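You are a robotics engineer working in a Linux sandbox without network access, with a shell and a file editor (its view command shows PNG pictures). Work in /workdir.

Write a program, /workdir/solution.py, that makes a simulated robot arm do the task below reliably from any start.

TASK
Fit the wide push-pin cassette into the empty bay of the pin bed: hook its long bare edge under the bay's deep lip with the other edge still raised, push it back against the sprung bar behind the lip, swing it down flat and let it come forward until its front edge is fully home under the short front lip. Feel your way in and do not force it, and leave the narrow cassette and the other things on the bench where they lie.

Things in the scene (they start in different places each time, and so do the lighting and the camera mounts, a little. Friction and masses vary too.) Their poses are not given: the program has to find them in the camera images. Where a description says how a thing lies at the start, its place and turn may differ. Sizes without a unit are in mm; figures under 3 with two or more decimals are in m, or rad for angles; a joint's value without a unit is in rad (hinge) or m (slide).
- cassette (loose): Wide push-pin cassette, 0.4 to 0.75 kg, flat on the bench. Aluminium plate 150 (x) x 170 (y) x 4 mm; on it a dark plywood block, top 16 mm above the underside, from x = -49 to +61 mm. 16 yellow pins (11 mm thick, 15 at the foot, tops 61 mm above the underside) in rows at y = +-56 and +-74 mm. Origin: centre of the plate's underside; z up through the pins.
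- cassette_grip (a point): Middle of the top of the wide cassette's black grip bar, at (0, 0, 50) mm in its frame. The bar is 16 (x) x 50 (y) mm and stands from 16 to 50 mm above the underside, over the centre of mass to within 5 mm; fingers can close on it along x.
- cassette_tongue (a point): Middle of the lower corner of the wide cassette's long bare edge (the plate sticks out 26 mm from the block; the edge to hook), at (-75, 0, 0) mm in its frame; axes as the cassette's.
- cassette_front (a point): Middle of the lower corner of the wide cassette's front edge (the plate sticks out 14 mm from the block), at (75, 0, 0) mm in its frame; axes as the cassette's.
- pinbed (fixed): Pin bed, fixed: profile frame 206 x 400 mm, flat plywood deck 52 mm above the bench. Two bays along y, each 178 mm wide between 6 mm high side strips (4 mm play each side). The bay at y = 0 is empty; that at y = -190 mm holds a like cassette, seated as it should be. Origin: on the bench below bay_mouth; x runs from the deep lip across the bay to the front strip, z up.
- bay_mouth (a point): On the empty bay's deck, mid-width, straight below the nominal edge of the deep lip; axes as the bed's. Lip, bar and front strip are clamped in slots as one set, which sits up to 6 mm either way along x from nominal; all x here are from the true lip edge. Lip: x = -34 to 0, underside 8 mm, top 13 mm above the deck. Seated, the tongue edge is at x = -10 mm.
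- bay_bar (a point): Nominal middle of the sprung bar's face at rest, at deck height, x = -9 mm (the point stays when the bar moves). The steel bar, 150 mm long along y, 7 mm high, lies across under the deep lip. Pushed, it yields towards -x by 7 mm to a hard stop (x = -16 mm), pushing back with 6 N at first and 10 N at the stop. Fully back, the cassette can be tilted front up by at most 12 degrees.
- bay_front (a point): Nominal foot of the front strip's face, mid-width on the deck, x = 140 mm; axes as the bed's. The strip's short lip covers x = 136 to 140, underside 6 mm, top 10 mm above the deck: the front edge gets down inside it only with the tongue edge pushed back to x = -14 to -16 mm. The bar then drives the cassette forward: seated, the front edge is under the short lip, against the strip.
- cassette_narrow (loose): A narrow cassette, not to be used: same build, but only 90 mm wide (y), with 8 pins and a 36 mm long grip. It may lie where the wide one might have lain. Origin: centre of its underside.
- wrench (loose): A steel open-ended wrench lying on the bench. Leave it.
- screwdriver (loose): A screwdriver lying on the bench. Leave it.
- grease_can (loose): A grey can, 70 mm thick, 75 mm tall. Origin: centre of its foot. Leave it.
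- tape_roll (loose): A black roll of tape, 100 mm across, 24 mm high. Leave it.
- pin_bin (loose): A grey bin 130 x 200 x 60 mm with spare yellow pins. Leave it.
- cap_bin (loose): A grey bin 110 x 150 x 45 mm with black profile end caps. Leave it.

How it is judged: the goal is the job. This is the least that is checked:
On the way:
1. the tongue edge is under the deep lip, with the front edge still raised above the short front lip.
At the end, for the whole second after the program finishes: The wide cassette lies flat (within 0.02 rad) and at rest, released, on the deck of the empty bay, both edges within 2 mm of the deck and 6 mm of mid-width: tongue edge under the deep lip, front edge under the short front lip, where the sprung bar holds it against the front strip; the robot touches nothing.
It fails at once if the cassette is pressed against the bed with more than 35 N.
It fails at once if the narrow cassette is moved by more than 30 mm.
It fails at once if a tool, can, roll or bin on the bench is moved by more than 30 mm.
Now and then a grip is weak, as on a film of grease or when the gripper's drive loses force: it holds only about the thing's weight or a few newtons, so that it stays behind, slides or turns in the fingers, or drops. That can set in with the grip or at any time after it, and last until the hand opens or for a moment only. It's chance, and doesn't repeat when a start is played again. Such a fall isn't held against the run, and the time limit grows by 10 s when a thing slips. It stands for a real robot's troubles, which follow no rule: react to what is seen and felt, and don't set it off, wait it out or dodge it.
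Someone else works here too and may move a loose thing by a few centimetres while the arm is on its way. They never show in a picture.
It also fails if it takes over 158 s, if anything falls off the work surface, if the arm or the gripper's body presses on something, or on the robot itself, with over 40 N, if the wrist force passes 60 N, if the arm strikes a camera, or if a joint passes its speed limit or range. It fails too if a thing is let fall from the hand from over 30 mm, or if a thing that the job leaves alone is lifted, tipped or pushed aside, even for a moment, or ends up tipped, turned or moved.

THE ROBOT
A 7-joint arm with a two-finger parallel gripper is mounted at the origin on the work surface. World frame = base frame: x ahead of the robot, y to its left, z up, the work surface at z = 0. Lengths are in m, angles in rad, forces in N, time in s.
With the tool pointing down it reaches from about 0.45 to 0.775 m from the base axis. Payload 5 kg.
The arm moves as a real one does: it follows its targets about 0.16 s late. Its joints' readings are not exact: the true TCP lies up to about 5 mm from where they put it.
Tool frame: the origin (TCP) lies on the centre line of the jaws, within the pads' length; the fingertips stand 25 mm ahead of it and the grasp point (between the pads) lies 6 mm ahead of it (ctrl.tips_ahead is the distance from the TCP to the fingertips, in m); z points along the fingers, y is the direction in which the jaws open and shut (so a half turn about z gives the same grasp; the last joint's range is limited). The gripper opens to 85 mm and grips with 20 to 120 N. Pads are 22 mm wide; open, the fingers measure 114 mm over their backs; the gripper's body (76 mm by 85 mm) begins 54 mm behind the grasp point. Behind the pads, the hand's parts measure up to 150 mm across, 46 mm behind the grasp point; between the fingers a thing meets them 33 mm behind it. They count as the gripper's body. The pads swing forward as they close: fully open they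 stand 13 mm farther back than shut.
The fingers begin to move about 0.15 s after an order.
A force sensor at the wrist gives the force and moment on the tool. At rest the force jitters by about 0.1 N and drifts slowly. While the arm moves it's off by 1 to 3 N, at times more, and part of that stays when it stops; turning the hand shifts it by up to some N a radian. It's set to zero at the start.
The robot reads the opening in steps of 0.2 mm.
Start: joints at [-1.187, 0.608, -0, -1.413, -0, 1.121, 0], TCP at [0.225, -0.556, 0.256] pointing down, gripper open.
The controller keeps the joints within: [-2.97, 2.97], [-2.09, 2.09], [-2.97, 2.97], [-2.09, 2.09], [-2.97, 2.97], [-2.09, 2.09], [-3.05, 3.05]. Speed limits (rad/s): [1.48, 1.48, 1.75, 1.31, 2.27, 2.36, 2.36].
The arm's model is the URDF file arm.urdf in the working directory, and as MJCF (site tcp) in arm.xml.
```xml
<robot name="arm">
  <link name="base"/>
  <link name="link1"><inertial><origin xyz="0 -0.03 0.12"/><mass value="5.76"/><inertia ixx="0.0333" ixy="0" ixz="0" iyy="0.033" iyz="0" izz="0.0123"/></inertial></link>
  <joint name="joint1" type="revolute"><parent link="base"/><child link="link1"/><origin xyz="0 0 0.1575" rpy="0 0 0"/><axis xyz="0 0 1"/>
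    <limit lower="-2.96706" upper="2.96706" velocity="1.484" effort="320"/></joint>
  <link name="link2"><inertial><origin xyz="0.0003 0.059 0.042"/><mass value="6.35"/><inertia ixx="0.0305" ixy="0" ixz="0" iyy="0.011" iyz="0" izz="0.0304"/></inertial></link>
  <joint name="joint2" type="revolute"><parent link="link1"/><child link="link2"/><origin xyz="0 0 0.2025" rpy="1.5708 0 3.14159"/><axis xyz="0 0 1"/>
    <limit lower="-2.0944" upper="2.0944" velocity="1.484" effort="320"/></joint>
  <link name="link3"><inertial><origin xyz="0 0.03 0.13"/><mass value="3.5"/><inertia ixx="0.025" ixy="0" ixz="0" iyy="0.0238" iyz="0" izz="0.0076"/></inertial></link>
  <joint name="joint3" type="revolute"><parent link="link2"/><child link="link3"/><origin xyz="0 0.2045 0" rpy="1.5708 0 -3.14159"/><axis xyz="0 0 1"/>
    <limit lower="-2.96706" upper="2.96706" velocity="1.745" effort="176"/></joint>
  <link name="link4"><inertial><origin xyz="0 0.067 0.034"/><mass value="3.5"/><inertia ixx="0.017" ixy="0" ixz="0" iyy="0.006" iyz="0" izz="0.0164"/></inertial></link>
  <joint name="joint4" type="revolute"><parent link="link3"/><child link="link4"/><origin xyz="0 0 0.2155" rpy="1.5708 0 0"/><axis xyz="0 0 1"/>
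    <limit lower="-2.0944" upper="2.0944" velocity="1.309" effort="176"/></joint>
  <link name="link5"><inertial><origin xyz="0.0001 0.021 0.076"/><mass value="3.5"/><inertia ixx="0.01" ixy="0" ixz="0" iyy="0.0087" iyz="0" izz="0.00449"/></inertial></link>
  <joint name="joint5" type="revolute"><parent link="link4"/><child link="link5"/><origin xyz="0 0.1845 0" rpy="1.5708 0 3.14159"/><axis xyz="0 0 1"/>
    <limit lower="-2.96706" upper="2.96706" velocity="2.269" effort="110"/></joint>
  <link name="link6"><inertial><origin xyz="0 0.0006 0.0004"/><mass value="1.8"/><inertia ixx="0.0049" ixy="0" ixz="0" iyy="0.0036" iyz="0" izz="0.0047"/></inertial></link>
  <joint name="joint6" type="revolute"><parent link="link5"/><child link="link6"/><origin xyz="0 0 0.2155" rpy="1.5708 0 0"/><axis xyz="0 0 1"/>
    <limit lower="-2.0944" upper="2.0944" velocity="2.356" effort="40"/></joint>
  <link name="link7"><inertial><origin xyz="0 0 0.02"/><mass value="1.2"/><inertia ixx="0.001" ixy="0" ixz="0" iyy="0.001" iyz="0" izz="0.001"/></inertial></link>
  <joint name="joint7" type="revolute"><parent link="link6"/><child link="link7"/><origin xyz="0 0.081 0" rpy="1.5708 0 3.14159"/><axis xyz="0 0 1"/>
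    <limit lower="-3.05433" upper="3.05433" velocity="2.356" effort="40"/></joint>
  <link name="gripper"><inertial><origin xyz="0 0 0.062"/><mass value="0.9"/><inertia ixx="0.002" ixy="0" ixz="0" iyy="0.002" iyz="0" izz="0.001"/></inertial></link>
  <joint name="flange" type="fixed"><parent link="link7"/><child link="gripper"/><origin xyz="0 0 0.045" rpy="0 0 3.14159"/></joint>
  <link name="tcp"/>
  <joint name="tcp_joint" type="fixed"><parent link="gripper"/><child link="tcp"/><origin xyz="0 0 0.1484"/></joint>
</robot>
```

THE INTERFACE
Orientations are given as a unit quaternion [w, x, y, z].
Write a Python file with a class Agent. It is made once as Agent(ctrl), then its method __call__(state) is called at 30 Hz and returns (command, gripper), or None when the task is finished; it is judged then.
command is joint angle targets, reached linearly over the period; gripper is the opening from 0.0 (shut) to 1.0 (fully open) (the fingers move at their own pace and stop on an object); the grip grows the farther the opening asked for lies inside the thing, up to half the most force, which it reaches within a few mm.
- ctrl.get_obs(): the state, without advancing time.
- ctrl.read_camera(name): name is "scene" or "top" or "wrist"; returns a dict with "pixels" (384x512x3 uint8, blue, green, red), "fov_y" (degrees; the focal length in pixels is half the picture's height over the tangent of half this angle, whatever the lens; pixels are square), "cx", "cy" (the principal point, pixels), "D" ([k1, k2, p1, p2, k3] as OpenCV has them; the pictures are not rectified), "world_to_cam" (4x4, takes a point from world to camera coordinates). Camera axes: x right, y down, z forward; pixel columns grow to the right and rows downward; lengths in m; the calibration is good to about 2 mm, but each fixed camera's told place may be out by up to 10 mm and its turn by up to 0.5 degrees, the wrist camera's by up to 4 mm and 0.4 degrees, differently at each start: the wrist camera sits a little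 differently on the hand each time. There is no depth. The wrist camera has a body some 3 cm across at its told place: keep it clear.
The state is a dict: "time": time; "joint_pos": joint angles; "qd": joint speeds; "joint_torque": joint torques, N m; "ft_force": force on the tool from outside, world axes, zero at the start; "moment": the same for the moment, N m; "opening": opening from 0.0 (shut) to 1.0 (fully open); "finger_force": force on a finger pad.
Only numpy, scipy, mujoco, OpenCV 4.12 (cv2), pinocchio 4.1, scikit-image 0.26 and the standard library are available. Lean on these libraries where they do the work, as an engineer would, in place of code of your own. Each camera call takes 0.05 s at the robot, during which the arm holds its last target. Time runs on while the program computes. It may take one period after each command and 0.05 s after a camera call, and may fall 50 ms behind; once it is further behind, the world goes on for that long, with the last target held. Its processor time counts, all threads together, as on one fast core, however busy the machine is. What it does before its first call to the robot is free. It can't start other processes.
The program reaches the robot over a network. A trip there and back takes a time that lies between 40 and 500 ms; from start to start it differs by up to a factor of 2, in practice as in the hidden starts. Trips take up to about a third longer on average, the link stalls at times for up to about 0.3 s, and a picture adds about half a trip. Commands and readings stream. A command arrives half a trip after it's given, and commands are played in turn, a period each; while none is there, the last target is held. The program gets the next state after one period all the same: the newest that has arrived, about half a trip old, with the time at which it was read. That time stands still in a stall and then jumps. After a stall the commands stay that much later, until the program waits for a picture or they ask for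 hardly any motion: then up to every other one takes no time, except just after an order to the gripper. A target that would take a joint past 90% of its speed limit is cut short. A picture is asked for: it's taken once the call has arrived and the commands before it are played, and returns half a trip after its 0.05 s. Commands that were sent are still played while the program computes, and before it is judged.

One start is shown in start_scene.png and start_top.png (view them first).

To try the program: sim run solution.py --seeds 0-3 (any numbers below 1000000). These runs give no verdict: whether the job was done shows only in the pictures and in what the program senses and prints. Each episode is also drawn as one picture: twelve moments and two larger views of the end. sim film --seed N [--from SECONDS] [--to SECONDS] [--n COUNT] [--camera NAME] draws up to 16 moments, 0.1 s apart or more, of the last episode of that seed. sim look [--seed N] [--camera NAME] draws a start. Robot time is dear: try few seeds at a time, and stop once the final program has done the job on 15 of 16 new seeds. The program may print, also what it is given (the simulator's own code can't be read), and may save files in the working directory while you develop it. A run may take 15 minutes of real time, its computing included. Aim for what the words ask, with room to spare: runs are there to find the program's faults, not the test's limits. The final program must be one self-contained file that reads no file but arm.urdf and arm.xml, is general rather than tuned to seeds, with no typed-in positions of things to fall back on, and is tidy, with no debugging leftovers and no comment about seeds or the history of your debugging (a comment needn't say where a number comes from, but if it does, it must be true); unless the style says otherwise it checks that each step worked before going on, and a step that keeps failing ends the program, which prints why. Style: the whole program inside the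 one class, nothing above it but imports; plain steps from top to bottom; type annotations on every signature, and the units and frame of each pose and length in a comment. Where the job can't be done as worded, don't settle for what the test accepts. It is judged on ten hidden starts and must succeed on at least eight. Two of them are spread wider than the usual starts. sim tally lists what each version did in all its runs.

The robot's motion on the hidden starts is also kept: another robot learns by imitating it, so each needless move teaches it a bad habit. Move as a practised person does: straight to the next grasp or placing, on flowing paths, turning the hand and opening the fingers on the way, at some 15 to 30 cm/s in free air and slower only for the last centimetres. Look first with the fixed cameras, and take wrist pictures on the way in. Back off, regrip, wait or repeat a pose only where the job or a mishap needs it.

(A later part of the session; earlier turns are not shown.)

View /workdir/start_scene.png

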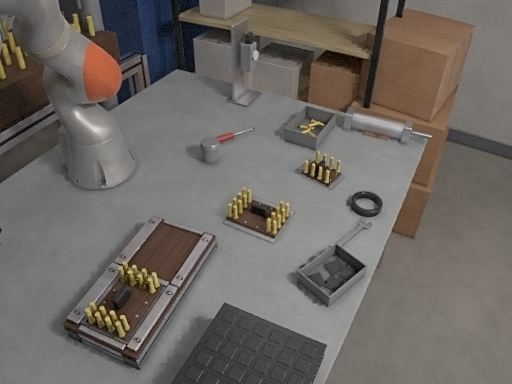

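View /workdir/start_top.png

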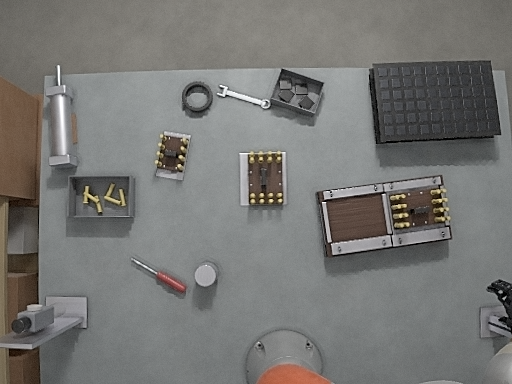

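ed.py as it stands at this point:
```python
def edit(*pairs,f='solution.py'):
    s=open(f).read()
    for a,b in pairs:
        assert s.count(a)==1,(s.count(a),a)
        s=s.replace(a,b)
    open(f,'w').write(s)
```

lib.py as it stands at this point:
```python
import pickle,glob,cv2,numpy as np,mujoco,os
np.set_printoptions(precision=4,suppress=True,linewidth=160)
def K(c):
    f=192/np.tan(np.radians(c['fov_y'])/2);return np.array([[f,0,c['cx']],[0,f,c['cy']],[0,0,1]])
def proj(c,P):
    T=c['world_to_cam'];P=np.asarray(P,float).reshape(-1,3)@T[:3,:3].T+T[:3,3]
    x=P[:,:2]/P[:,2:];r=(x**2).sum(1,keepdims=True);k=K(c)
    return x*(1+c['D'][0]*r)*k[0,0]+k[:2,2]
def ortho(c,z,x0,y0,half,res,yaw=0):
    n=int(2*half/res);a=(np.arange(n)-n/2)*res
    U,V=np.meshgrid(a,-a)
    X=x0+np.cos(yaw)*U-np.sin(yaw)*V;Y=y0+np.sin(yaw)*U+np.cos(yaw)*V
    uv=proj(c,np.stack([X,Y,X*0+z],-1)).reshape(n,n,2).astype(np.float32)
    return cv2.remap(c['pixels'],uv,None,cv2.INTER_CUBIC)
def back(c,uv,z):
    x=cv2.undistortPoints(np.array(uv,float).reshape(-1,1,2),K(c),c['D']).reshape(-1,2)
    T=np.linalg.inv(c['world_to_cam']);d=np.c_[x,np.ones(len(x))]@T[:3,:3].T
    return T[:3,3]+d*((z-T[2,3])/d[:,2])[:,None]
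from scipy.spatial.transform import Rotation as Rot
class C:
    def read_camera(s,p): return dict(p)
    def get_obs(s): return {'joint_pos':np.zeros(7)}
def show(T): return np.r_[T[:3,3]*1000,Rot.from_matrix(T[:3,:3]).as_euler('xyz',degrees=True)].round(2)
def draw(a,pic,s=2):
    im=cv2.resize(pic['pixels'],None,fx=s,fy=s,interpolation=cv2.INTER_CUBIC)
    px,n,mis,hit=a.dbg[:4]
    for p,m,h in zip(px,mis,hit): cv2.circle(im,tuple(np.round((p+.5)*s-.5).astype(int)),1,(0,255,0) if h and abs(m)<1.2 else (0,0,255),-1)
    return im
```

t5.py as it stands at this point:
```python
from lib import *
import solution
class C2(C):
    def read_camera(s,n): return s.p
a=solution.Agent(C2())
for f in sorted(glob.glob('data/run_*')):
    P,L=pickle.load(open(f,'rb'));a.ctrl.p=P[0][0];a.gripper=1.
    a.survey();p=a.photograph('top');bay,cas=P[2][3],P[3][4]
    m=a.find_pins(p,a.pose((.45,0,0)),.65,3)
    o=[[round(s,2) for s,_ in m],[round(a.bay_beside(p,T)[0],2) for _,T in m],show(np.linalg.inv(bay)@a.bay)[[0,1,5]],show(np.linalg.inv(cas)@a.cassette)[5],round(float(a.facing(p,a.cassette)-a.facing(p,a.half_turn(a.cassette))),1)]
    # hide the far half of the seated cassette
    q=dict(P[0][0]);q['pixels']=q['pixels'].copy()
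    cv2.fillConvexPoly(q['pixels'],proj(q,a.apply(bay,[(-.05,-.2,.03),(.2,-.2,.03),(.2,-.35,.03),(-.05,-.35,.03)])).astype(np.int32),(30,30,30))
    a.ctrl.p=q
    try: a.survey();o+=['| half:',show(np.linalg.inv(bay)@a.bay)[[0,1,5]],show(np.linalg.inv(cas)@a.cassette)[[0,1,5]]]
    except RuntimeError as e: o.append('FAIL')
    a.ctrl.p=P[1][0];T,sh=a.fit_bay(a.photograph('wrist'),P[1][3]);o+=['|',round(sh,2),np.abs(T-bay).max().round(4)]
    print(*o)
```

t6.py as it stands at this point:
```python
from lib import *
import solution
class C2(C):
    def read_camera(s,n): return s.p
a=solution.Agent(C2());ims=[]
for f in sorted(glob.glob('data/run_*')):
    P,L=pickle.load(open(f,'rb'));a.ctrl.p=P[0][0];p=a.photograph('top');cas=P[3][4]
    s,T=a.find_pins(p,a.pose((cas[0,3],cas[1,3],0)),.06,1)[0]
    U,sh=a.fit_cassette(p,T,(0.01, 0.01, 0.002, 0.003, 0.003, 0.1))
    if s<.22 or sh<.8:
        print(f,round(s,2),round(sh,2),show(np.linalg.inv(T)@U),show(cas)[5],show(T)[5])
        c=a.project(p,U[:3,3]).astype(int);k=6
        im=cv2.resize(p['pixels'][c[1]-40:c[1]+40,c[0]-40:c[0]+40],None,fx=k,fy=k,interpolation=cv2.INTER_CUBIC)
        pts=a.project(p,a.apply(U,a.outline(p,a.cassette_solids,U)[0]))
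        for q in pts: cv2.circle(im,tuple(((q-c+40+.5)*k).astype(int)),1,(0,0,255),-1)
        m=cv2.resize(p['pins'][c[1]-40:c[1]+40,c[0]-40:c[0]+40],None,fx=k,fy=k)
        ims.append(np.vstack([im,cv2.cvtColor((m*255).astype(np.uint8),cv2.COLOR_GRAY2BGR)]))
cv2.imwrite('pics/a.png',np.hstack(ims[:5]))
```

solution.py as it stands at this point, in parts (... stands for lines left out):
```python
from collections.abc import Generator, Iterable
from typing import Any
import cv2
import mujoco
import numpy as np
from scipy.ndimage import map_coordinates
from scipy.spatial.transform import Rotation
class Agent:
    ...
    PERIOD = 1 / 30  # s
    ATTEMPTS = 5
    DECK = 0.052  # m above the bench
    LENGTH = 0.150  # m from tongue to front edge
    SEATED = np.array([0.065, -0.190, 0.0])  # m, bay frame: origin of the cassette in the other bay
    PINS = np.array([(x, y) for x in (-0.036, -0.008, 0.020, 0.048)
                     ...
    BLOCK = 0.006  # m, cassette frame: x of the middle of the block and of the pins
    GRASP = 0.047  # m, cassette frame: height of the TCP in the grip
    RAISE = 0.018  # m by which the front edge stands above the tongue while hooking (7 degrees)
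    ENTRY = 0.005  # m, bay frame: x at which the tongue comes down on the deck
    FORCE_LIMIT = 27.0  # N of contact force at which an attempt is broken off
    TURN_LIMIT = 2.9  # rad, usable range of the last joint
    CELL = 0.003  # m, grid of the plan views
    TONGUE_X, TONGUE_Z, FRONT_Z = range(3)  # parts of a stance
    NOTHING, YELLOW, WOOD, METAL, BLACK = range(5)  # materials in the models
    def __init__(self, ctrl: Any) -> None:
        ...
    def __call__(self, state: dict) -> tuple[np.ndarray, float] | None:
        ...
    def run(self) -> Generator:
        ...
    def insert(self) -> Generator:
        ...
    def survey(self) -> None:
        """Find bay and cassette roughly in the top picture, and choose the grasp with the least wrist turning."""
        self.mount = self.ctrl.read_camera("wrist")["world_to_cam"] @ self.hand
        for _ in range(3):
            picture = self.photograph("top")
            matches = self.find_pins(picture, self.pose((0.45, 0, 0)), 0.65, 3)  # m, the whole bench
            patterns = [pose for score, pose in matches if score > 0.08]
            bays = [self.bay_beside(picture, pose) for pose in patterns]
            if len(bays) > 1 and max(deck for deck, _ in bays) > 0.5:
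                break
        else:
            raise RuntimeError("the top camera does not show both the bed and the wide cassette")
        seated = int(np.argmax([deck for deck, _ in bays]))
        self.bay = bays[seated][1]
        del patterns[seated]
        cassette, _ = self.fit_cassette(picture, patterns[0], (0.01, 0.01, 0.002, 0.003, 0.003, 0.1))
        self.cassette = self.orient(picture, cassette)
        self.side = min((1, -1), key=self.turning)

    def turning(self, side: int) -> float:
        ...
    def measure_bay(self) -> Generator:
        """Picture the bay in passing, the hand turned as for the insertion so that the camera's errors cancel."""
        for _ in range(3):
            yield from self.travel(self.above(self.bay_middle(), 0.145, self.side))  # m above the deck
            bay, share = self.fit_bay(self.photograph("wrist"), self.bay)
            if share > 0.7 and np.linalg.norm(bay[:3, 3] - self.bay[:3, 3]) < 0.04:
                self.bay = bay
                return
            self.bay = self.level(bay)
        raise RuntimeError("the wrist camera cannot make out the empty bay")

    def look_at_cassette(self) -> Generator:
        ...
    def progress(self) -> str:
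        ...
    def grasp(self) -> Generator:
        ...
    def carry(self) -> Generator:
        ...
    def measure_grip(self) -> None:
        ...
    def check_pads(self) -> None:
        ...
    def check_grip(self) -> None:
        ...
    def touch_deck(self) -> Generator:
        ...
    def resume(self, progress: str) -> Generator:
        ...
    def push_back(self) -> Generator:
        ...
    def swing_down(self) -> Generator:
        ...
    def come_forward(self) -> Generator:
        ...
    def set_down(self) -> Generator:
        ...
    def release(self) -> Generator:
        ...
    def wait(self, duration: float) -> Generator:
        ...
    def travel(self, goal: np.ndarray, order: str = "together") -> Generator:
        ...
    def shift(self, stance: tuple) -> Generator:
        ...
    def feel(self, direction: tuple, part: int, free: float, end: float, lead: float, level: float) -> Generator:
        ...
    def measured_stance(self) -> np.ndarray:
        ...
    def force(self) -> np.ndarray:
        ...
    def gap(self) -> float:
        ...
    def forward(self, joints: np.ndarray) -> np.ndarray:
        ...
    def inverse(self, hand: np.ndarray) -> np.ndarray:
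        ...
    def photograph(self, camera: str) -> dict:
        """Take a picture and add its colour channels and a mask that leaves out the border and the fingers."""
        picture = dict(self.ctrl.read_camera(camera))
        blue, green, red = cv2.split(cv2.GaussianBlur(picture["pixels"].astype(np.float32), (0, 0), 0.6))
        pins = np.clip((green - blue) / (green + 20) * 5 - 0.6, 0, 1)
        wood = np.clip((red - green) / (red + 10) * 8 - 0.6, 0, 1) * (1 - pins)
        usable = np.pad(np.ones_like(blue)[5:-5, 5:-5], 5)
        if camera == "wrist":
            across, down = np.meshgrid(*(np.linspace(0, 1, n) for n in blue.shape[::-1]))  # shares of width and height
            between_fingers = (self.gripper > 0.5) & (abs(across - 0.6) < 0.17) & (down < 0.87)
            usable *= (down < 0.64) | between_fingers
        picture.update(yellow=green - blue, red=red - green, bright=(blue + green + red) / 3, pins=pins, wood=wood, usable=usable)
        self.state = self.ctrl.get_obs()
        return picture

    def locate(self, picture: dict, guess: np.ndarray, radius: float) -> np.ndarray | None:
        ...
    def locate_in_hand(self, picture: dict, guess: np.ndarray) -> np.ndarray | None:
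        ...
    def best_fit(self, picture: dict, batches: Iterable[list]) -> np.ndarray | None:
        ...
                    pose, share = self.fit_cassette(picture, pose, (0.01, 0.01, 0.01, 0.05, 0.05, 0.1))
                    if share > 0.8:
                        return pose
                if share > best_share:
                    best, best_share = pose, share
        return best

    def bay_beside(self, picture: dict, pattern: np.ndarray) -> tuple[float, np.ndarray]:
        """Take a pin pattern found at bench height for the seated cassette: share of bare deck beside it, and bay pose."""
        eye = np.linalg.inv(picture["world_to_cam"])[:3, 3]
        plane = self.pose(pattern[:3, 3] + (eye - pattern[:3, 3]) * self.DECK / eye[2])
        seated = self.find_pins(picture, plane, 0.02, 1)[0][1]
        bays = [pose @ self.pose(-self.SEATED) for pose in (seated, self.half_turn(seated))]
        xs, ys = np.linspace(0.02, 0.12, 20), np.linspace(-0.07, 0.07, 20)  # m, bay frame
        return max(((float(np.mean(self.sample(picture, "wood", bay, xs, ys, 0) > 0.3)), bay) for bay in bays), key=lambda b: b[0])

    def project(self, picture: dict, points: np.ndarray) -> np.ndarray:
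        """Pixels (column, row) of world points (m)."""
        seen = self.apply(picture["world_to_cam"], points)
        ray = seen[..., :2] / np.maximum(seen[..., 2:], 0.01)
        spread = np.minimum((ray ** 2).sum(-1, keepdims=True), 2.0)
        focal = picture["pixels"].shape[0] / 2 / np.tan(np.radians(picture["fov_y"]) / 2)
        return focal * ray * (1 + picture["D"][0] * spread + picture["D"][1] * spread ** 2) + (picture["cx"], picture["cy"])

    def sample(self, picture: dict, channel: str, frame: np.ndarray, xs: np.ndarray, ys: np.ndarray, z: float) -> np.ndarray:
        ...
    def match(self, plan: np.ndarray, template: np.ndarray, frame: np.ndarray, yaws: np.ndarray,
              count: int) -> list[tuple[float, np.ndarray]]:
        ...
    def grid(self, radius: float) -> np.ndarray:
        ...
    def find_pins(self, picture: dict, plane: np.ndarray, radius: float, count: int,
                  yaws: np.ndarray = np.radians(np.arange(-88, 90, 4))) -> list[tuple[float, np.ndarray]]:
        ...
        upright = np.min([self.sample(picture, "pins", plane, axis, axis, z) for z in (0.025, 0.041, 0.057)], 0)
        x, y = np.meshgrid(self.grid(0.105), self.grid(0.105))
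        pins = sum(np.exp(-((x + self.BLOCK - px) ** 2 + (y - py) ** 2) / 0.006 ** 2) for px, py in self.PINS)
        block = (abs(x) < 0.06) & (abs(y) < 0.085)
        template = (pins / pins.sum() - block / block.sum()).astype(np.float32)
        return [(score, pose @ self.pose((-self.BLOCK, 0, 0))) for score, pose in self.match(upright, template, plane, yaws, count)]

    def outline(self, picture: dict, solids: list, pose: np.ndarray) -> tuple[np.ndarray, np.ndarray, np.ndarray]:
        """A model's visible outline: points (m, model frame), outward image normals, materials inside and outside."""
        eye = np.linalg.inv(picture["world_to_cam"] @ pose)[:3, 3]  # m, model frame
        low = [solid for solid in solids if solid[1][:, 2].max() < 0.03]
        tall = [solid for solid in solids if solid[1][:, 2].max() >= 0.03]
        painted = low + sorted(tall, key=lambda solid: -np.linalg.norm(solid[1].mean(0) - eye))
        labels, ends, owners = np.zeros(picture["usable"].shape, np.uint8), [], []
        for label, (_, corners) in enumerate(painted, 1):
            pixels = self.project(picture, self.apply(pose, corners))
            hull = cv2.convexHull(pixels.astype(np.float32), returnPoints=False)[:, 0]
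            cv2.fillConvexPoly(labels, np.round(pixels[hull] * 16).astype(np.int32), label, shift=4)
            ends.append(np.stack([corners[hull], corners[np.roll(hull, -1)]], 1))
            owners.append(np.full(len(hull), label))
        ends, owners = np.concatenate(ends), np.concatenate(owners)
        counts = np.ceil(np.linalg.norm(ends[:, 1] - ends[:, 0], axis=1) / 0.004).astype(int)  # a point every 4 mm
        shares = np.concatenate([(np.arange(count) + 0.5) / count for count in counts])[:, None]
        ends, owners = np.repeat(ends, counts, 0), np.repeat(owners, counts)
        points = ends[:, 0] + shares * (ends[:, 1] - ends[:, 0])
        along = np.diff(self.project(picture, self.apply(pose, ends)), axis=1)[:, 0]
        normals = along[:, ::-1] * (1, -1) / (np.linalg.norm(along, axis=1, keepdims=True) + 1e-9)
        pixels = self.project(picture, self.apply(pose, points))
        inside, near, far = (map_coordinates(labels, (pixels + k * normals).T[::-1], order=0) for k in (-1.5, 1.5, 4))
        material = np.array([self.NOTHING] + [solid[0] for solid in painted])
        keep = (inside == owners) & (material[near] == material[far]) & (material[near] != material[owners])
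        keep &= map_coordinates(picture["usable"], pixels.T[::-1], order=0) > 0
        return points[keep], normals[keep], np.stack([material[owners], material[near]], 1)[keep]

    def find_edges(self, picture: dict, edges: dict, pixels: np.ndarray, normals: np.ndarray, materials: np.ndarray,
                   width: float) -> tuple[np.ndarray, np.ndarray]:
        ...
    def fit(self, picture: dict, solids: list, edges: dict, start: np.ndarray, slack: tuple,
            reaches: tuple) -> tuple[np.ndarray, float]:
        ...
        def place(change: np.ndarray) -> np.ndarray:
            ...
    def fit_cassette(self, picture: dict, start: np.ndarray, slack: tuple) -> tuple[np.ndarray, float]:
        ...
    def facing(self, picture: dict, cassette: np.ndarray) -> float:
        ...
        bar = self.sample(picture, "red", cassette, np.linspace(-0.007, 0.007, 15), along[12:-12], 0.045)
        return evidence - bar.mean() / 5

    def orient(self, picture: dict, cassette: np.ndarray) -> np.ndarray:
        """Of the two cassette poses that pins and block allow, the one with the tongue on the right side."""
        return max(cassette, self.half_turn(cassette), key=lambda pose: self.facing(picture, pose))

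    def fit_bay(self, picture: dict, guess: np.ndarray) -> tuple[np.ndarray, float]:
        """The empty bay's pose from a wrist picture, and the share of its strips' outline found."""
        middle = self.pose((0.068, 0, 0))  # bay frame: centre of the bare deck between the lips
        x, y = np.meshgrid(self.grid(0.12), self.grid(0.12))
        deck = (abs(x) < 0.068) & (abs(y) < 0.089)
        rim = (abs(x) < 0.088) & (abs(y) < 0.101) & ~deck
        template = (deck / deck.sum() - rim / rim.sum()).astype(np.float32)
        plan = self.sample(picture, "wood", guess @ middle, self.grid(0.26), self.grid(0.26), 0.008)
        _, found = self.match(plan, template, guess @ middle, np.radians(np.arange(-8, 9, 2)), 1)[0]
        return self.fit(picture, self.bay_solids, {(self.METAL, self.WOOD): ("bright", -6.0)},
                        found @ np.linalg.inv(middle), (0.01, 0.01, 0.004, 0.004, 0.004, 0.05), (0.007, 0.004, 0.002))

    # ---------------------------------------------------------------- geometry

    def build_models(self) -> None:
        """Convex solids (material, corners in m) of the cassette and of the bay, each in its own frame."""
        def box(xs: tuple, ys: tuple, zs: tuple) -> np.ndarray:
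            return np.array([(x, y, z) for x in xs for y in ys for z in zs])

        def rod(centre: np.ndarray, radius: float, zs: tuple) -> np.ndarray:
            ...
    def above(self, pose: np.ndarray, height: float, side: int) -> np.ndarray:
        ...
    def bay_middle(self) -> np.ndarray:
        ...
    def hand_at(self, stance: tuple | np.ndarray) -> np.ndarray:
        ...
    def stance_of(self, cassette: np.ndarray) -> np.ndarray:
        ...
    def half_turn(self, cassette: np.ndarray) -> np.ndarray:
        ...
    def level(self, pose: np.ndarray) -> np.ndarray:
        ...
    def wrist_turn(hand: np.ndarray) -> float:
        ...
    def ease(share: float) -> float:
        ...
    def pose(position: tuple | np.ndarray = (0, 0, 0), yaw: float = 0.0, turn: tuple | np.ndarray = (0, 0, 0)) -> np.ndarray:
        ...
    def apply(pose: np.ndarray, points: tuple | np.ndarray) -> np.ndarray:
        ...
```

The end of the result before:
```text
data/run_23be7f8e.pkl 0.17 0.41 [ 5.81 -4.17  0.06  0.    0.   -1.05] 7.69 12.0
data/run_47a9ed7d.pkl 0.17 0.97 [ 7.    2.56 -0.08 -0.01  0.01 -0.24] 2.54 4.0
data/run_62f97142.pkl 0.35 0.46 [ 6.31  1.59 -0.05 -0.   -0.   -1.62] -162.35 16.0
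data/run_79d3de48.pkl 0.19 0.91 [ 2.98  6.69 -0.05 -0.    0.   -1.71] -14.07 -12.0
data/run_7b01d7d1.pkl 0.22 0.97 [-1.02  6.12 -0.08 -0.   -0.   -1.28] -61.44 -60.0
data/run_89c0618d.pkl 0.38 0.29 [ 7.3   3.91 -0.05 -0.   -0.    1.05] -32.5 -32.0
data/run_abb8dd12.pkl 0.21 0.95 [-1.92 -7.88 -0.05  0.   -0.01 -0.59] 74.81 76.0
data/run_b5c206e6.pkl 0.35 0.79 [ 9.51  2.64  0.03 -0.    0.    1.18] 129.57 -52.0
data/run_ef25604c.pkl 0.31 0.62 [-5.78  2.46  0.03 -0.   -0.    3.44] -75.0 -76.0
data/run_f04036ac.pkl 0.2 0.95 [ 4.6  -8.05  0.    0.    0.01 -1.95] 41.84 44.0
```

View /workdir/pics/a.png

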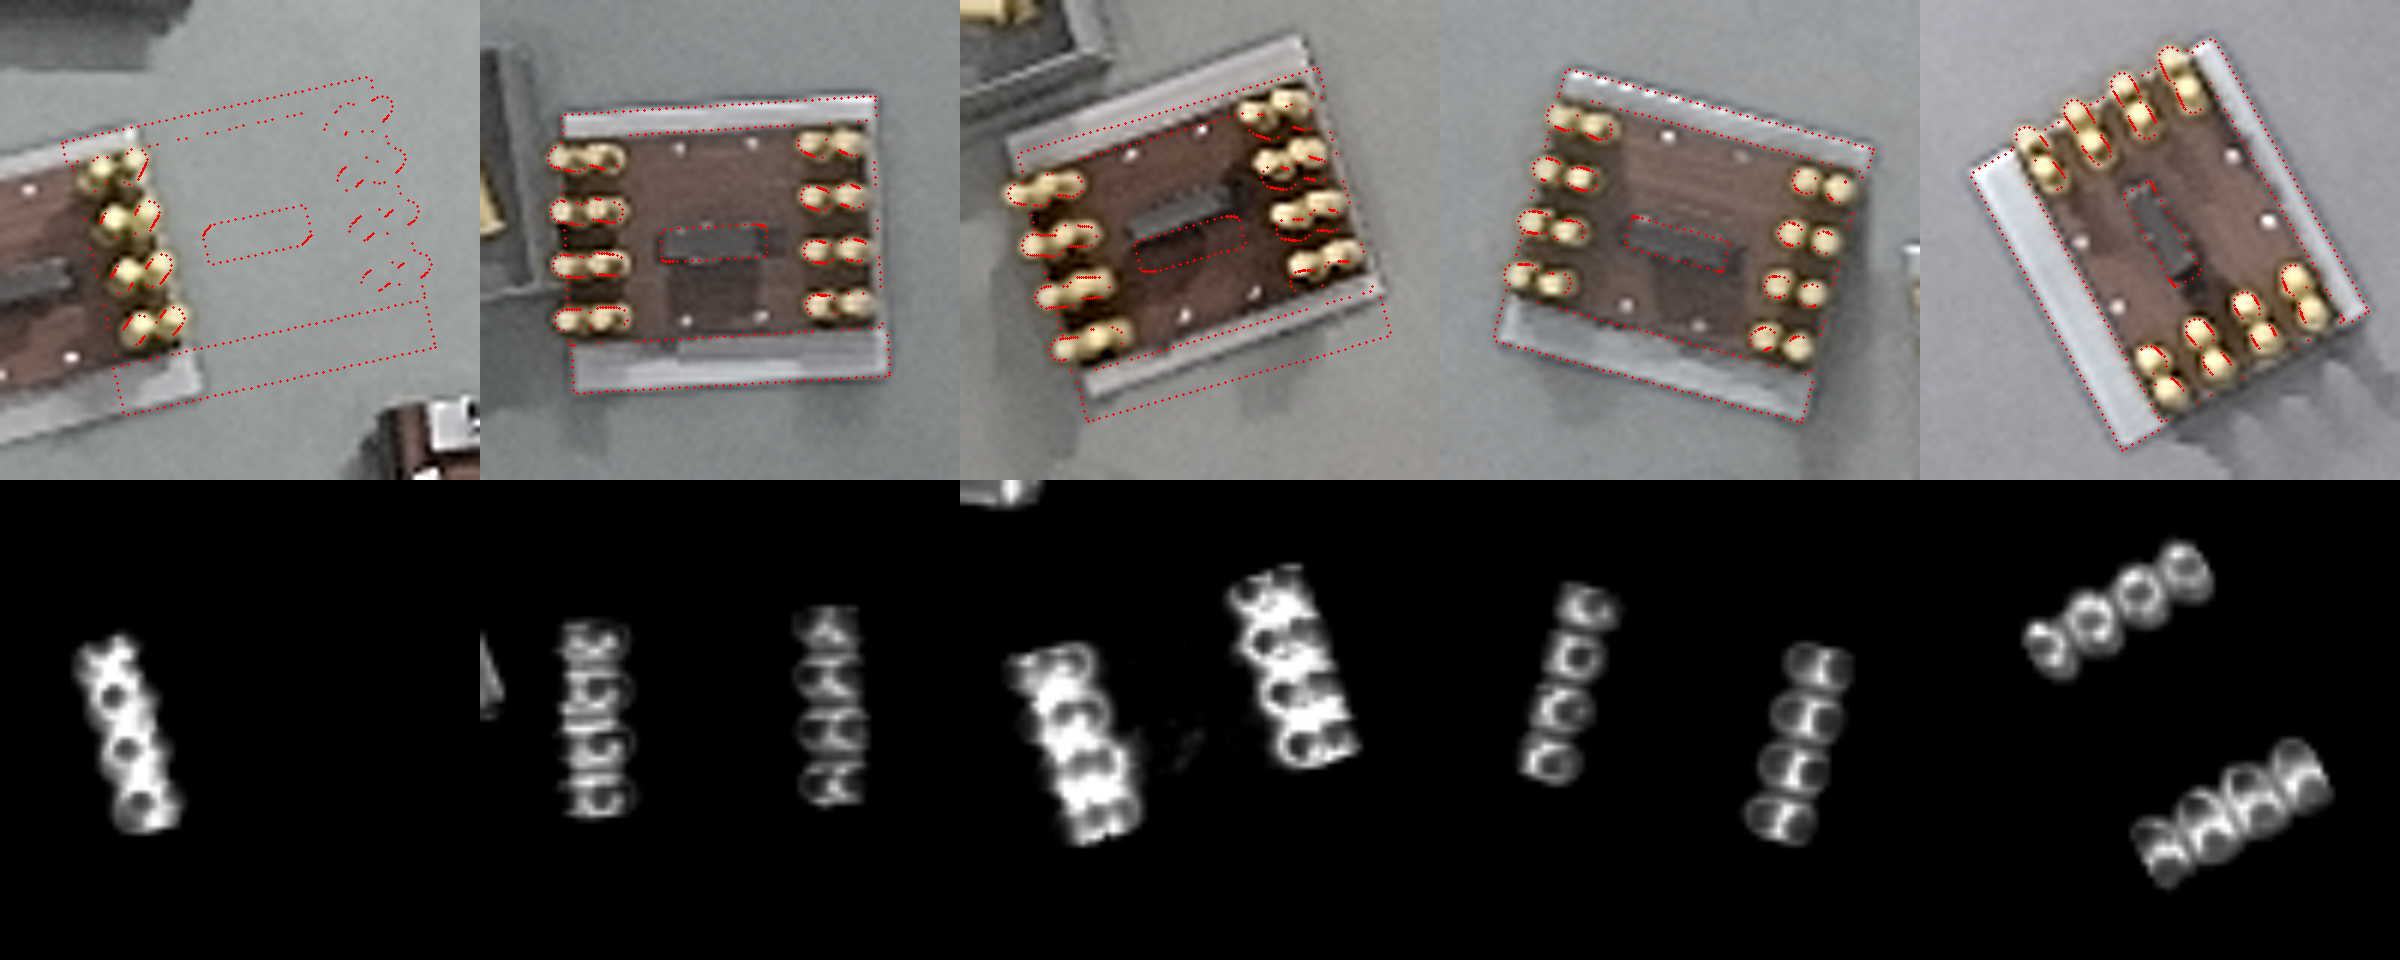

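```bash
cd /workdir; python - <<'E'
from ed import edit
s=open('solution.py').read()
def between(a,b): return s[s.index(a):s.index(b)]
edit(
('''        pins = np.clip((green - blue) / (green + 20) * 5 - 0.6, 0, 1)
''','''        pins = np.clip((green - blue - min(np.median(green - blue), 8) - 14) / 35, 0, 1)
'''),
(between('        for _ in range(3):\n            picture = self.photograph("top")','        self.side = min((1, -1)'),'''        for _ in range(3):
            picture = self.photograph("top")
            bay = self.find_bed(picture)
            cassette = None if bay is None else self.find_cassette(picture, bay)
            if cassette is not None:
                break
        else:
            raise RuntimeError("the top camera does not show both the bed and the wide cassette")
        self.bay, self.cassette = bay, cassette
'''),
(between('    def bay_beside(','    def project('),'''    def find_bed(self, picture: dict) -> np.ndarray | None:
        """The empty bay's rough pose anywhere within reach: a patch of bare deck with pins on its -y side."""
        plane, yaws = self.pose((0.45, 0, self.DECK)), np.radians(np.arange(-90, 90, 4))
        xs, ys = self.SEATED[0] + self.grid(0.06), self.SEATED[1] + self.grid(0.085)  # m, bay frame
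        for score, middle in self.find_decks(picture, plane, 0.6, 3, yaws):
            bays = [middle @ self.pose(yaw=yaw) @ self.pose((-self.OPENING / 2, 0, 0)) for yaw in (0, np.pi)]
            pins = [self.sample(picture, "pins", bay, xs, ys, 0.04).mean() for bay in bays]
            if score > 0.3 and max(pins) > 0.03:
                return bays[np.argmax(pins)]
        return None

    def find_cassette(self, picture: dict, bay: np.ndarray) -> np.ndarray | None:
        """The loose wide cassette's rough pose anywhere within reach."""
        fits = [self.fit_cassette(picture, pose, (0.01, 0.01, 0.002, 0.003, 0.003, 0.1))
                for score, pose in self.find_pins(picture, self.pose((0.45, 0, 0)), 0.6, 3)
                if score > 0.08 and np.linalg.norm(pose[:2, 3] - self.apply(bay, self.SEATED)[:2]) > 0.2]
        cassette, share = max(fits, key=lambda fit: fit[1], default=(None, 0.0))
        return self.orient(picture, cassette) if share > 0.4 else None

'''),
(between('    def fit_bay(','    # ---------------------------------------------------------------- geometry'),'''    def fit_bay(self, picture: dict, guess: np.ndarray) -> tuple[np.ndarray, float]:
        """The empty bay's pose from a wrist picture, and the share of its strips' outline found."""
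        middle = self.pose((self.OPENING / 2, 0, 0))  # bay frame
        _, found = self.find_decks(picture, guess @ middle, 0.1, 1, np.radians(np.arange(-8, 9, 2)))[0]
        return self.fit(picture, self.bay_solids, {(self.METAL, self.WOOD): ("bright", -6.0)},
                        found @ np.linalg.inv(middle), (0.01, 0.01, 0.004, 0.004, 0.004, 0.05), (0.007, 0.004, 0.002))

'''),
('''    def outline(self''','''    def find_decks(self, picture: dict, plane: np.ndarray, radius: float, count: int,
                   yaws: np.ndarray) -> list[tuple[float, np.ndarray]]:
        """Score and centre pose of bay-sized patches of wood on the xy plane of a pose, within `radius` (m) of it."""
        axis = self.grid(radius + 0.135)
        x, y = np.meshgrid(self.grid(0.135), self.grid(0.135))  # m, about the patch's centre
        deck = (abs(x) < self.OPENING / 2) & (abs(y) < 0.089)
        rim = (abs(x) < self.OPENING / 2 + 0.02) & (abs(y) < 0.101) & ~deck
        template = (deck / deck.sum() - rim / rim.sum()).astype(np.float32)
        return self.match(self.sample(picture, "wood", plane, axis, axis, 0.008), template, plane, yaws, count)

    def outline(self'''),
('''    SEATED =''','''    OPENING = 0.136  # m between the deep lip and the short lip
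    SEATED ='''),
)
E
cat > t5.py <<'E'
from lib import *
import solution,time
class C2(C):
    def read_camera(s,n): return s.p
a=solution.Agent(C2())
for f in sorted(glob.glob('data/run_*')):
    P,L=pickle.load(open(f,'rb'));a.ctrl.p=P[0][0];a.gripper=1.
    t=time.process_time();a.survey();t=time.process_time()-t;p=a.photograph('top');bay,cas=P[2][3],P[3][4]
    m=a.find_pins(p,a.pose((.45,0,0)),.6,3);d=a.find_decks(p,a.pose((.45,0,.052)),.6,3,np.radians(np.arange(-90,90,4)))
    o=[f[9:13],[round(s,2) for s,_ in m],[round(a.fit_cassette(p,T,(0.01, 0.01, 0.002, 0.003, 0.003, 0.1))[1],2) for _,T in m],[round(s,2) for s,_ in d],show(np.linalg.inv(bay)@a.bay)[[0,1,5]],show(np.linalg.inv(cas)@a.cassette)[5],round(float(a.facing(p,a.cassette)-a.facing(p,a.half_turn(a.cassette))),1)]
    q=dict(P[0][0]);q['pixels']=q['pixels'].copy();b0,c0=a.bay,a.cassette
    cv2.fillConvexPoly(q['pixels'],proj(q,a.apply(bay,[(-.05,-.2,.03),(.2,-.2,.03),(.2,-.35,.03),(-.05,-.35,.03)])).astype(np.int32),(30,30,30))
    a.ctrl.p=q
    try: a.survey();o+=['half',np.allclose(b0,a.bay,atol=.01) and np.allclose(c0,a.cassette,atol=.01)]
    except RuntimeError as e: o.append('FAIL')
    a.ctrl.p=P[1][0];T,sh=a.fit_bay(a.photograph('wrist'),P[1][3]);o+=['|',round(sh,2),np.abs(T-bay).max().round(4)]
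    a.ctrl.p=P[2][0];p=a.photograph('wrist');s,T=a.find_pins(p,P[2][4],.06,1)[0];o+=[round(s,2),round(a.fit_cassette(p,T,(.01,.01,.01,.05,.05,.1))[1],2),round(t,2)]
    print(*o)
E
python t5.py
```

```text
137f [0.44, 0.35, 0.15] [0.9, 0.96, 0.0] [0.88, 0.43, 0.39] [18.88  8.01 -0.59] 1.05 3.1 half True | 0.93 0.0 0.42 0.93 0.26
1637 [0.27, 0.26, 0.1] [0.99, 0.82, 0.0] [0.53, 0.42, 0.32] [4.05 7.   2.3 ] 0.69 2.2 half True | 0.95 0.0 0.32 0.87 0.23
236b [0.35, 0.33, 0.12] [0.82, 0.98, 0.0] [0.84, 0.42, 0.37] [12.08  8.43  0.05] 0.95 2.7 half True | 0.95 0.0004 0.48 0.98 0.21
23be [0.39, 0.37, 0.12] [0.95, 0.86, 0.49] [0.9, 0.42, 0.32] [-1.84 -0.87  0.33] 5.31 3.7 half True | 0.94 0.0 0.47 0.95 0.21
32f4 [0.39, 0.32, 0.14] [0.98, 0.87, 0.43] [0.7, 0.37, 0.35] [ 0.32  9.63 -0.47] 0.3 2.9 half True | 0.95 0.0001 0.5 0.92 0.21
35fc [0.35, 0.34, 0.1] [0.97, 0.84, 0.19] [0.9, 0.43, 0.35] [ -4.67 -11.9    2.09] 0.59 3.0 half True | 0.98 0.0 0.48 0.93 0.22
47a9 [0.31, 0.24, 0.1] [0.9, 0.96, 0.0] [0.87, 0.47, 0.31] [ 9.03 15.86  1.04] 1.21 2.4 half True | 0.94 0.0 0.45 0.94 0.21
62f9 [0.3, 0.28, 0.12] [0.95, 0.87, 0.0] [0.9, 0.55, 0.49] [16.28  4.65  0.1 ] 0.5 2.9 half True | 0.97 0.0001 0.29 0.92 0.22
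6f3b [0.4, 0.38, 0.13] [0.84, 0.95, 0.0] [0.71, 0.39, 0.32] [7.03 8.3  0.25] 0.62 3.1 half True | 0.95 0.0 0.47 0.94 0.21
79d3 [0.39, 0.32, 0.12] [0.88, 0.93, 0.0] [0.68, 0.31, 0.31] [-9.1  13.52  1.85] 0.66 3.1 half True | 0.98 0.0 0.42 0.91 0.2
7b01 [0.5, 0.46, 0.17] [0.94, 0.97, 0.0] [0.77, 0.33, 0.29] [-1.82  0.12 -1.15] 0.12 3.1 half True | 0.94 0.0 0.55 0.97 0.22
7be5 [0.33, 0.25, 0.09] [0.94, 0.96, 0.39] [0.5, 0.28, 0.22] [ 3.57 -3.2   1.39] 0.33 1.3 half True | 0.95 0.0001 0.4 0.87 0.21
811d [0.32, 0.3, 0.1] [0.83, 0.95, 0.34] [0.72, 0.44, 0.26] [-1.9   4.82  0.95] -0.31 2.1 half True | 0.95 0.0 0.43 0.86 0.23
869d [0.42, 0.37, 0.14] [0.94, 0.86, 0.0] [0.4, 0.33, 0.31] [  1.43 -10.66   1.97] 0.35 2.8 half True | 0.96 0.0 0.39 0.94 0.21
89c0 [0.5, 0.47, 0.14] [0.82, 0.89, 0.0] [0.9, 0.41, 0.32] [6.76 0.8  1.53] -0.45 3.1 half True | 0.94 0.0001 0.43 0.93 0.21
9a5b [0.41, 0.41, 0.12] [0.96, 0.94, 0.36] [0.54, 0.32, 0.22] [ 0.17 11.24  1.66] 0.53 2.2 half True | 0.93 0.0 0.47 0.89 0.23
9f7e [0.39, 0.37, 0.15] [0.77, 0.95, 0.0] [0.83, 0.42, 0.36] [ 4.44 -7.06  0.64] 0.43 3.0 half True | 0.95 0.0001 0.37 0.94 0.21
a793 [0.49, 0.43, 0.15] [0.94, 0.91, 0.03] [0.82, 0.38, 0.32] [-2.   14.42  2.95] 0.29 2.4 half True | 0.94 0.0 0.4 0.93 0.23
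abb8 [0.3, 0.27, 0.11] [0.95, 0.83, 0.0] [0.73, 0.37, 0.34] [13.69 10.45  0.02] 0.71 2.5 half True | 0.98 0.0 0.44 0.95 0.22
aecc [0.38, 0.32, 0.13] [0.93, 0.97, 0.0] [0.78, 0.38, 0.38] [-0.94 -0.14 -0.48] 0.4 2.7 half True | 0.97 0.0 0.46 0.96 0.23
b157 [0.46, 0.43, 0.15] [0.89, 0.98, 0.0] [0.88, 0.42, 0.38] [ 3.74 -1.1   0.62] 0.56 3.3 half True | 0.94 0.0001 0.44 0.91 0.23
b5c2 [0.45, 0.39, 0.11] [0.85, 0.95, 0.43] [0.69, 0.35, 0.26] [-4.22 -3.68  1.36] 0.44 1.9 half True | 0.95 0.0003 0.51 0.96 0.24
b82c [0.43, 0.39, 0.13] [0.91, 0.97, 0.43] [0.9, 0.41, 0.37] [ 0.17 -4.65  0.08] 1.27 2.4 half True | 0.95 0.0003 0.47 0.9 0.22
c1bc [0.46, 0.37, 0.11] [0.87, 0.89, 0.0] [0.78, 0.43, 0.33] [-3.68  4.62 -1.46] -0.23 1.4 half True | 0.95 0.0002 0.58 0.97 0.22
d5dc [0.48, 0.47, 0.14] [0.94, 0.83, 0.0] [0.81, 0.36, 0.33] [-0.95  3.5   0.56] 0.96 2.7 half True | 0.97 0.0 0.5 0.91 0.22
e871 [0.36, 0.36, 0.13] [0.81, 0.88, 0.0] [0.82, 0.43, 0.36] [-9.34  4.73 -0.  ] -0.64 2.4 half True | 0.95 0.0001 0.45 0.93 0.22
ef25 [0.46, 0.43, 0.13] [0.95, 0.96, 0.0] [0.46, 0.33, 0.17] [ 1.32 18.76  0.11] 0.74 2.3 half True | 0.95 0.0008 0.47 0.93 0.21
f040 [0.33, 0.26, 0.1] [0.78, 0.94, 0.02] [0.86, 0.49, 0.27] [10.51 14.98 -0.06] 0.27 2.4 half True | 0.95 0.0 0.46 0.91 0.22
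```

```bash
cd /workdir; python - <<'E'
from ed import edit
edit(('''np.clip((red - green) / (red + 10) * 8 - 0.6, 0, 1) * (1 - pins)''','''np.clip((red - green - min(np.median(red - green), 5) - 4) / 8, 0, 1) * (1 - pins)'''))
E
python t5.py | cut -d']' -f3-; cat > t6.py <<'E'
from lib import *
import solution
class C2(C):
    def read_camera(s,n): return s.p
a=solution.Agent(C2());ims=[]
for f in ['869d','ef25','7be5','62f9']:
    P,L=pickle.load(open(glob.glob(f'data/run_{f}*')[0],'rb'));a.ctrl.p=P[0][0];p=a.photograph('top')
    ims.append(np.vstack([p['pixels'],cv2.cvtColor((p['wood']*255).astype(np.uint8),cv2.COLOR_GRAY2BGR)]))
cv2.imwrite('pics/a.png',np.hstack(ims))
E
python t6.py
```

View /workdir/pics/a.png

```text
 [0.83, 0.52, 0.5] [15.88  7.94 -0.59] 1.05 3.1 half True | 0.93 0.0 0.42 0.93 0.27
 [0.88, 0.51, 0.47] [4.05 7.   2.3 ] 0.69 2.2 half True | 0.95 0.0002 0.32 0.87 0.23
 [0.87, 0.55, 0.55] [9.13 7.9  0.05] 0.95 2.7 half True | 0.95 0.0001 0.48 0.98 0.22
 [0.74, 0.58, 0.57] [-4.92 -3.78  0.33] 5.31 3.7 half True | 0.94 0.0 0.47 0.95 0.23
 [0.89, 0.55, 0.52] [ 0.32  9.63 -0.47] 0.3 2.9 half True | 0.95 0.0001 0.5 0.92 0.23
 [0.62, 0.6, 0.57] [ -7.45 -15.11   2.09] 0.59 3.0 half True | 0.98 0.0 0.48 0.93 0.21
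 [0.83, 0.64, 0.6] [ 6.66 12.35  1.04] 1.21 2.4 half True | 0.94 0.0 0.45 0.94 0.22
 [0.8, 0.62, 0.6] [13.29  4.96  0.1 ] 0.5 2.9 half True | 0.97 0.0001 0.29 0.92 0.21
 [0.83, 0.55, 0.53] [4.08 7.77 0.25] 0.62 3.1 half True | 0.95 0.0 0.47 0.94 0.22
 [0.88, 0.56, 0.55] [-12.09  13.32   1.85] 0.66 3.1 half True | 0.98 0.0001 0.42 0.91 0.21
 [0.89, 0.5, 0.46] [-1.66  3.11 -1.15] 0.12 3.1 half True | 0.94 0.0 0.55 0.97 0.22
 [0.85, 0.56, 0.55] [ 0.75 -6.38  1.39] 0.33 1.3 half True | 0.95 0.0001 0.4 0.87 0.21
 [0.64, 0.58, 0.48] [-1.9   4.82  0.95] -0.31 2.1 half True | 0.94 0.0003 0.43 0.86 0.23
 [0.83, 0.44, 0.39] [ -1.57 -10.66   1.97] 0.35 2.8 half True | 0.96 0.0001 0.39 0.94 0.22
 [0.64, 0.58, 0.45] [6.76 0.8  1.53] -0.45 3.1 half True | 0.94 0.0001 0.43 0.93 0.23
 [0.84, 0.55, 0.53] [ 0.17 11.24  1.66] 0.53 2.2 half True | 0.93 0.0 0.47 0.89 0.23
 [0.82, 0.58, 0.54] [ 1.44 -6.99  0.64] 0.43 3.0 half True | 0.95 0.0001 0.37 0.94 0.23
 [0.79, 0.5, 0.48] [-2.   14.42  2.95] 0.29 2.4 half True | 0.94 0.0 0.4 0.93 0.22
 [0.85, 0.62, 0.6] [11.03  7.15  0.02] 0.71 2.5 half True | 0.98 0.0 0.44 0.95 0.22
 [0.78, 0.57, 0.56] [-0.45 -3.09 -0.48] 0.4 2.7 half True | 0.97 0.0001 0.46 0.96 0.21
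 [0.84, 0.49, 0.49] [ 3.74 -1.1   0.62] 0.56 3.3 half True | 0.94 0.0001 0.44 0.91 0.2
 [0.8, 0.56, 0.53] [-7.16 -4.27  1.36] 0.44 1.9 half True | 0.95 0.0002 0.51 0.96 0.22
 [0.84, 0.57, 0.56] [ 0.17 -4.65  0.08] 1.27 2.4 half True | 0.95 0.0003 0.47 0.9 0.23
 [0.87, 0.46, 0.43] [-3.68  4.62 -1.46] -0.23 1.4 half True | 0.95 0.0001 0.58 0.97 0.23
 [0.6, 0.59, 0.44] [-3.93  3.16  0.56] 0.96 2.7 half True | 0.97 0.0 0.5 0.91 0.23
 [0.66, 0.51, 0.43] [-10.04  25.93  -0.  ] -0.64 2.4 half True | 0.95 0.0001 0.45 0.93 0.22
 [0.89, 0.37, 0.37] [ 1.84 21.71  0.11] 0.74 2.3 half True | 0.95 0.0008 0.47 0.93 0.23
 [0.78, 0.61, 0.56] [ 7.56 14.46 -0.06] 0.27 2.4 half True | 0.95 0.0003 0.46 0.91 0.22
```

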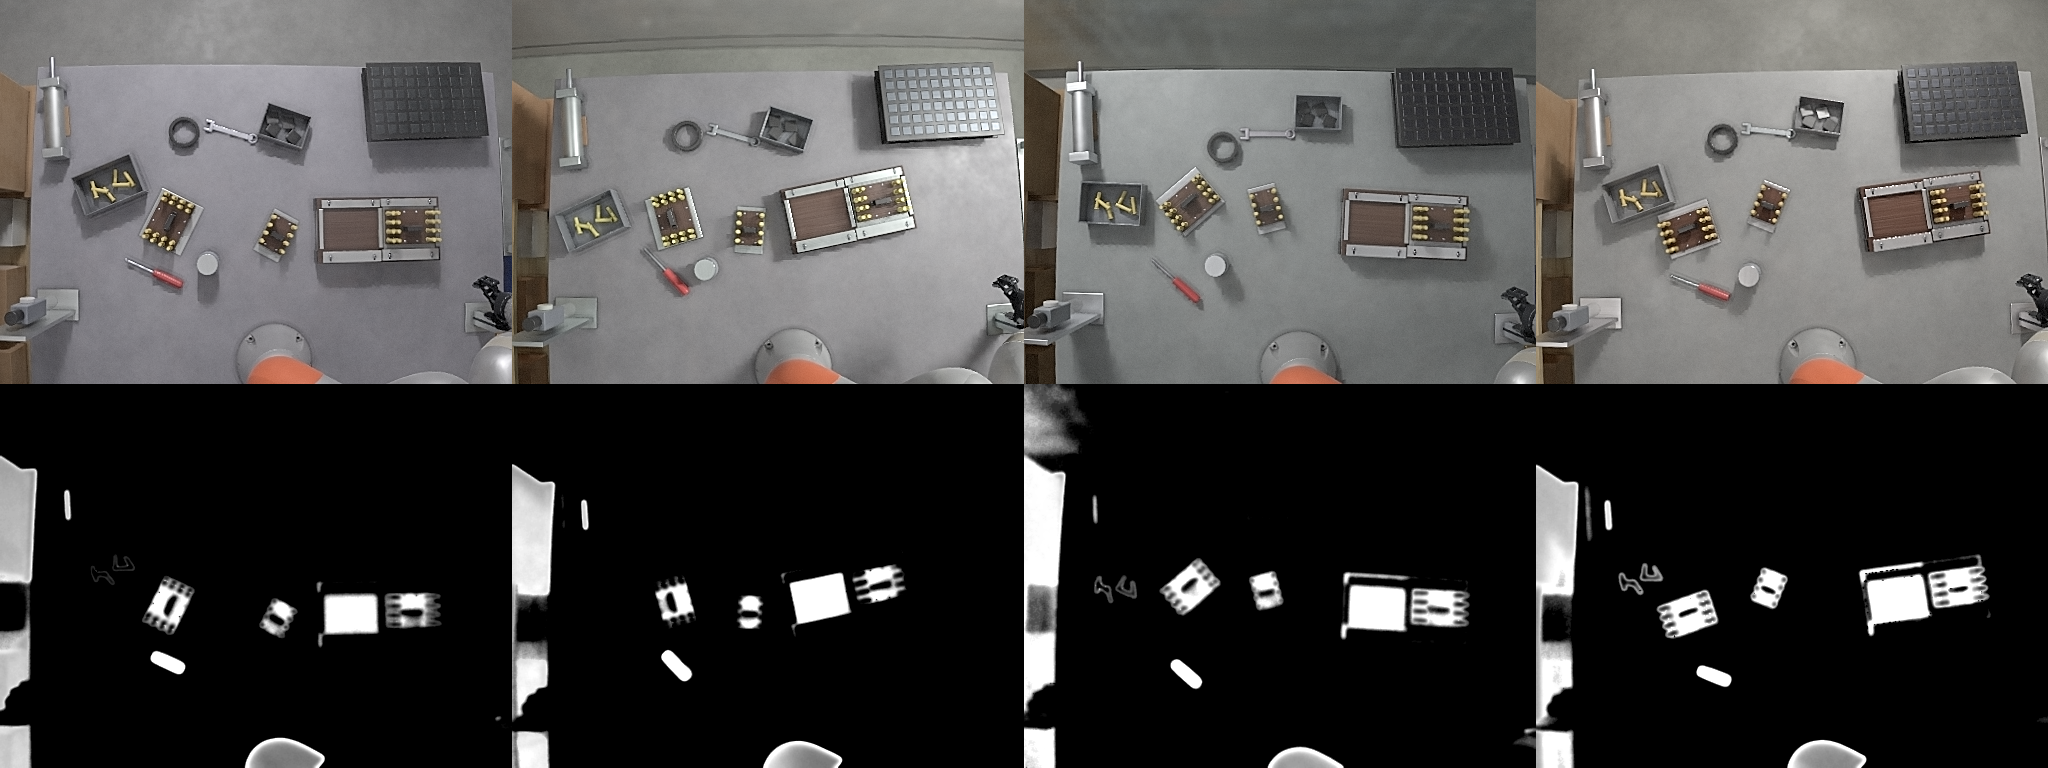

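```bash
cd /workdir; python - <<'E'
from ed import edit
edit(('min(np.median(red - green), 5) - 4) / 8, 0, 1) * (1 - pins)','np.clip(np.median(red - green), 0, 5) - 5) / 8, 0, 1) * (1 - pins) - pins'),
('min(np.median(green - blue), 8)','np.clip(np.median(green - blue), 0, 8)'))
E
python t5.py | cut -d' ' -f2- | sed 's/  */ /g'
```

```text
[0.38, 0.29, 0.12] [0.9, 0.96, 0.0] [0.87, 0.41, 0.4] [15.88 7.94 -0.59] 1.05 3.1 half True | 0.93 0.0 0.38 0.93 0.25
[0.27, 0.26, 0.1] [0.99, 0.82, 0.0] [0.86, 0.37, 0.33] [4.05 7. 2.3 ] 0.69 2.2 half True | 0.95 0.0002 0.32 0.87 0.22
[0.33, 0.32, 0.12] [0.82, 0.98, 0.0] [0.89, 0.4, 0.39] [9.13 7.9 0.05] 0.95 2.7 half True | 0.95 0.0001 0.47 0.98 0.23
[0.39, 0.37, 0.12] [0.95, 0.86, 0.49] [0.88, 0.42, 0.42] [-4.83 -0.78 0.33] 5.31 3.7 half True | 0.94 0.0 0.47 0.95 0.23
[0.35, 0.28, 0.12] [0.98, 0.87, 0.43] [0.87, 0.39, 0.36] [-2.67 9.34 -0.47] 0.3 2.9 half True | 0.95 0.0001 0.48 0.92 0.23
[0.35, 0.34, 0.1] [0.97, 0.84, 0.19] [0.88, 0.43, 0.42] [ -4.67 -11.9 2.09] 0.59 3.0 half True | 0.98 0.0 0.48 0.93 0.24
[0.29, 0.23, 0.1] [0.9, 0.96, 0.0] [0.89, 0.46, 0.45] [ 6.09 15.29 1.04] 1.21 2.4 half True | 0.94 0.0 0.42 0.94 0.24
[0.3, 0.28, 0.12] [0.95, 0.87, 0.0] [0.84, 0.5, 0.49] [13.29 4.96 0.1 ] 0.5 2.9 half True | 0.97 0.0001 0.29 0.92 0.22
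[0.4, 0.38, 0.13] [0.84, 0.95, 0.0] [0.89, 0.38, 0.37] [4.08 7.77 0.25] 0.62 3.1 half True | 0.95 0.0 0.47 0.94 0.22
[0.37, 0.3, 0.11] [0.88, 0.93, 0.0] [0.89, 0.4, 0.37] [-12.09 13.32 1.85] 0.66 3.1 half True | 0.98 0.0001 0.38 0.91 0.22
[0.43, 0.39, 0.13] [0.94, 0.97, 0.0] [0.89, 0.4, 0.34] [-1.66 3.11 -1.15] 0.12 3.1 half True | 0.94 0.0 0.5 0.97 0.22
[0.33, 0.25, 0.09] [0.94, 0.96, 0.39] [0.86, 0.32, 0.29] [ 0.75 -6.38 1.39] 0.33 1.3 half True | 0.95 0.0001 0.4 0.87 0.21
[0.32, 0.3, 0.1] [0.83, 0.95, 0.34] [0.85, 0.4, 0.4] [-1.9 4.82 0.95] -0.31 2.1 half True | 0.95 0.0 0.43 0.86 0.23
[0.35, 0.29, 0.11] [0.94, 0.86, 0.19] [0.79, 0.34, 0.27] [ -1.57 -10.66 1.97] 0.35 2.8 half True | 0.96 0.0001 0.35 0.94 0.22
[0.5, 0.47, 0.14] [0.82, 0.89, 0.0] [0.87, 0.43, 0.39] [6.76 0.8 1.53] -0.45 3.1 half True | 0.94 0.0001 0.41 0.93 0.23
[0.41, 0.4, 0.12] [0.96, 0.94, 0.36] [0.87, 0.35, 0.32] [ 0.17 11.24 1.66] 0.53 2.2 half True | 0.93 0.0 0.45 0.89 0.26
[0.35, 0.32, 0.13] [0.75, 0.95, 0.0] [0.89, 0.44, 0.43] [ 1.44 -6.99 0.64] 0.43 3.0 half True | 0.95 0.0001 0.32 0.94 0.23
[0.45, 0.38, 0.13] [0.94, 0.91, 0.03] [0.84, 0.4, 0.39] [-2. 14.42 2.95] 0.29 2.4 half True | 0.94 0.0 0.36 0.93 0.22
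[0.28, 0.26, 0.1] [0.95, 0.83, 0.0] [0.9, 0.42, 0.41] [13.69 10.45 0.02] 0.71 2.5 half True | 0.98 0.0 0.42 0.95 0.23
[0.38, 0.32, 0.13] [0.93, 0.97, 0.0] [0.88, 0.38, 0.37] [-0.94 -0.14 -0.48] 0.4 2.7 half True | 0.97 0.0001 0.46 0.96 0.22
[0.4, 0.37, 0.11] [0.89, 0.98, 0.0] [0.88, 0.4, 0.38] [ 3.74 -1.1 0.62] 0.56 3.3 half True | 0.94 0.0001 0.4 0.91 0.22
[0.45, 0.39, 0.11] [0.85, 0.95, 0.43] [0.89, 0.39, 0.38] [-7.16 -4.27 1.36] 0.44 1.9 half True | 0.95 0.0002 0.51 0.96 0.23
[0.42, 0.38, 0.13] [0.91, 0.97, 0.43] [0.9, 0.4, 0.4] [ 0.17 -4.65 0.08] 1.27 2.4 half True | 0.95 0.0005 0.44 0.9 0.25
[0.43, 0.33, 0.09] [0.87, 0.89, 0.0] [0.87, 0.35, 0.34] [-3.68 4.62 -1.46] -0.23 1.4 half True | 0.95 0.0001 0.57 0.97 0.22
[0.48, 0.47, 0.14] [0.94, 0.83, 0.0] [0.82, 0.41, 0.39] [-0.95 3.5 0.56] 0.96 2.7 half True | 0.97 0.0001 0.5 0.91 0.23
[0.35, 0.35, 0.13] [0.81, 0.88, 0.0] [0.82, 0.44, 0.38] [-9.34 4.73 -0. ] -0.64 2.4 half True | 0.95 0.0001 0.41 0.93 0.22
[0.45, 0.42, 0.13] [0.95, 0.96, 0.0] [0.88, 0.34, 0.34] [ 1.84 21.71 0.11] 0.74 2.3 half True | 0.95 0.0012 0.44 0.93 0.22
[0.33, 0.26, 0.1] [0.78, 0.94, 0.02] [0.87, 0.47, 0.43] [ 7.56 14.46 -0.06] 0.27 2.4 half True | 0.95 0.0003 0.46 0.91 0.23
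```

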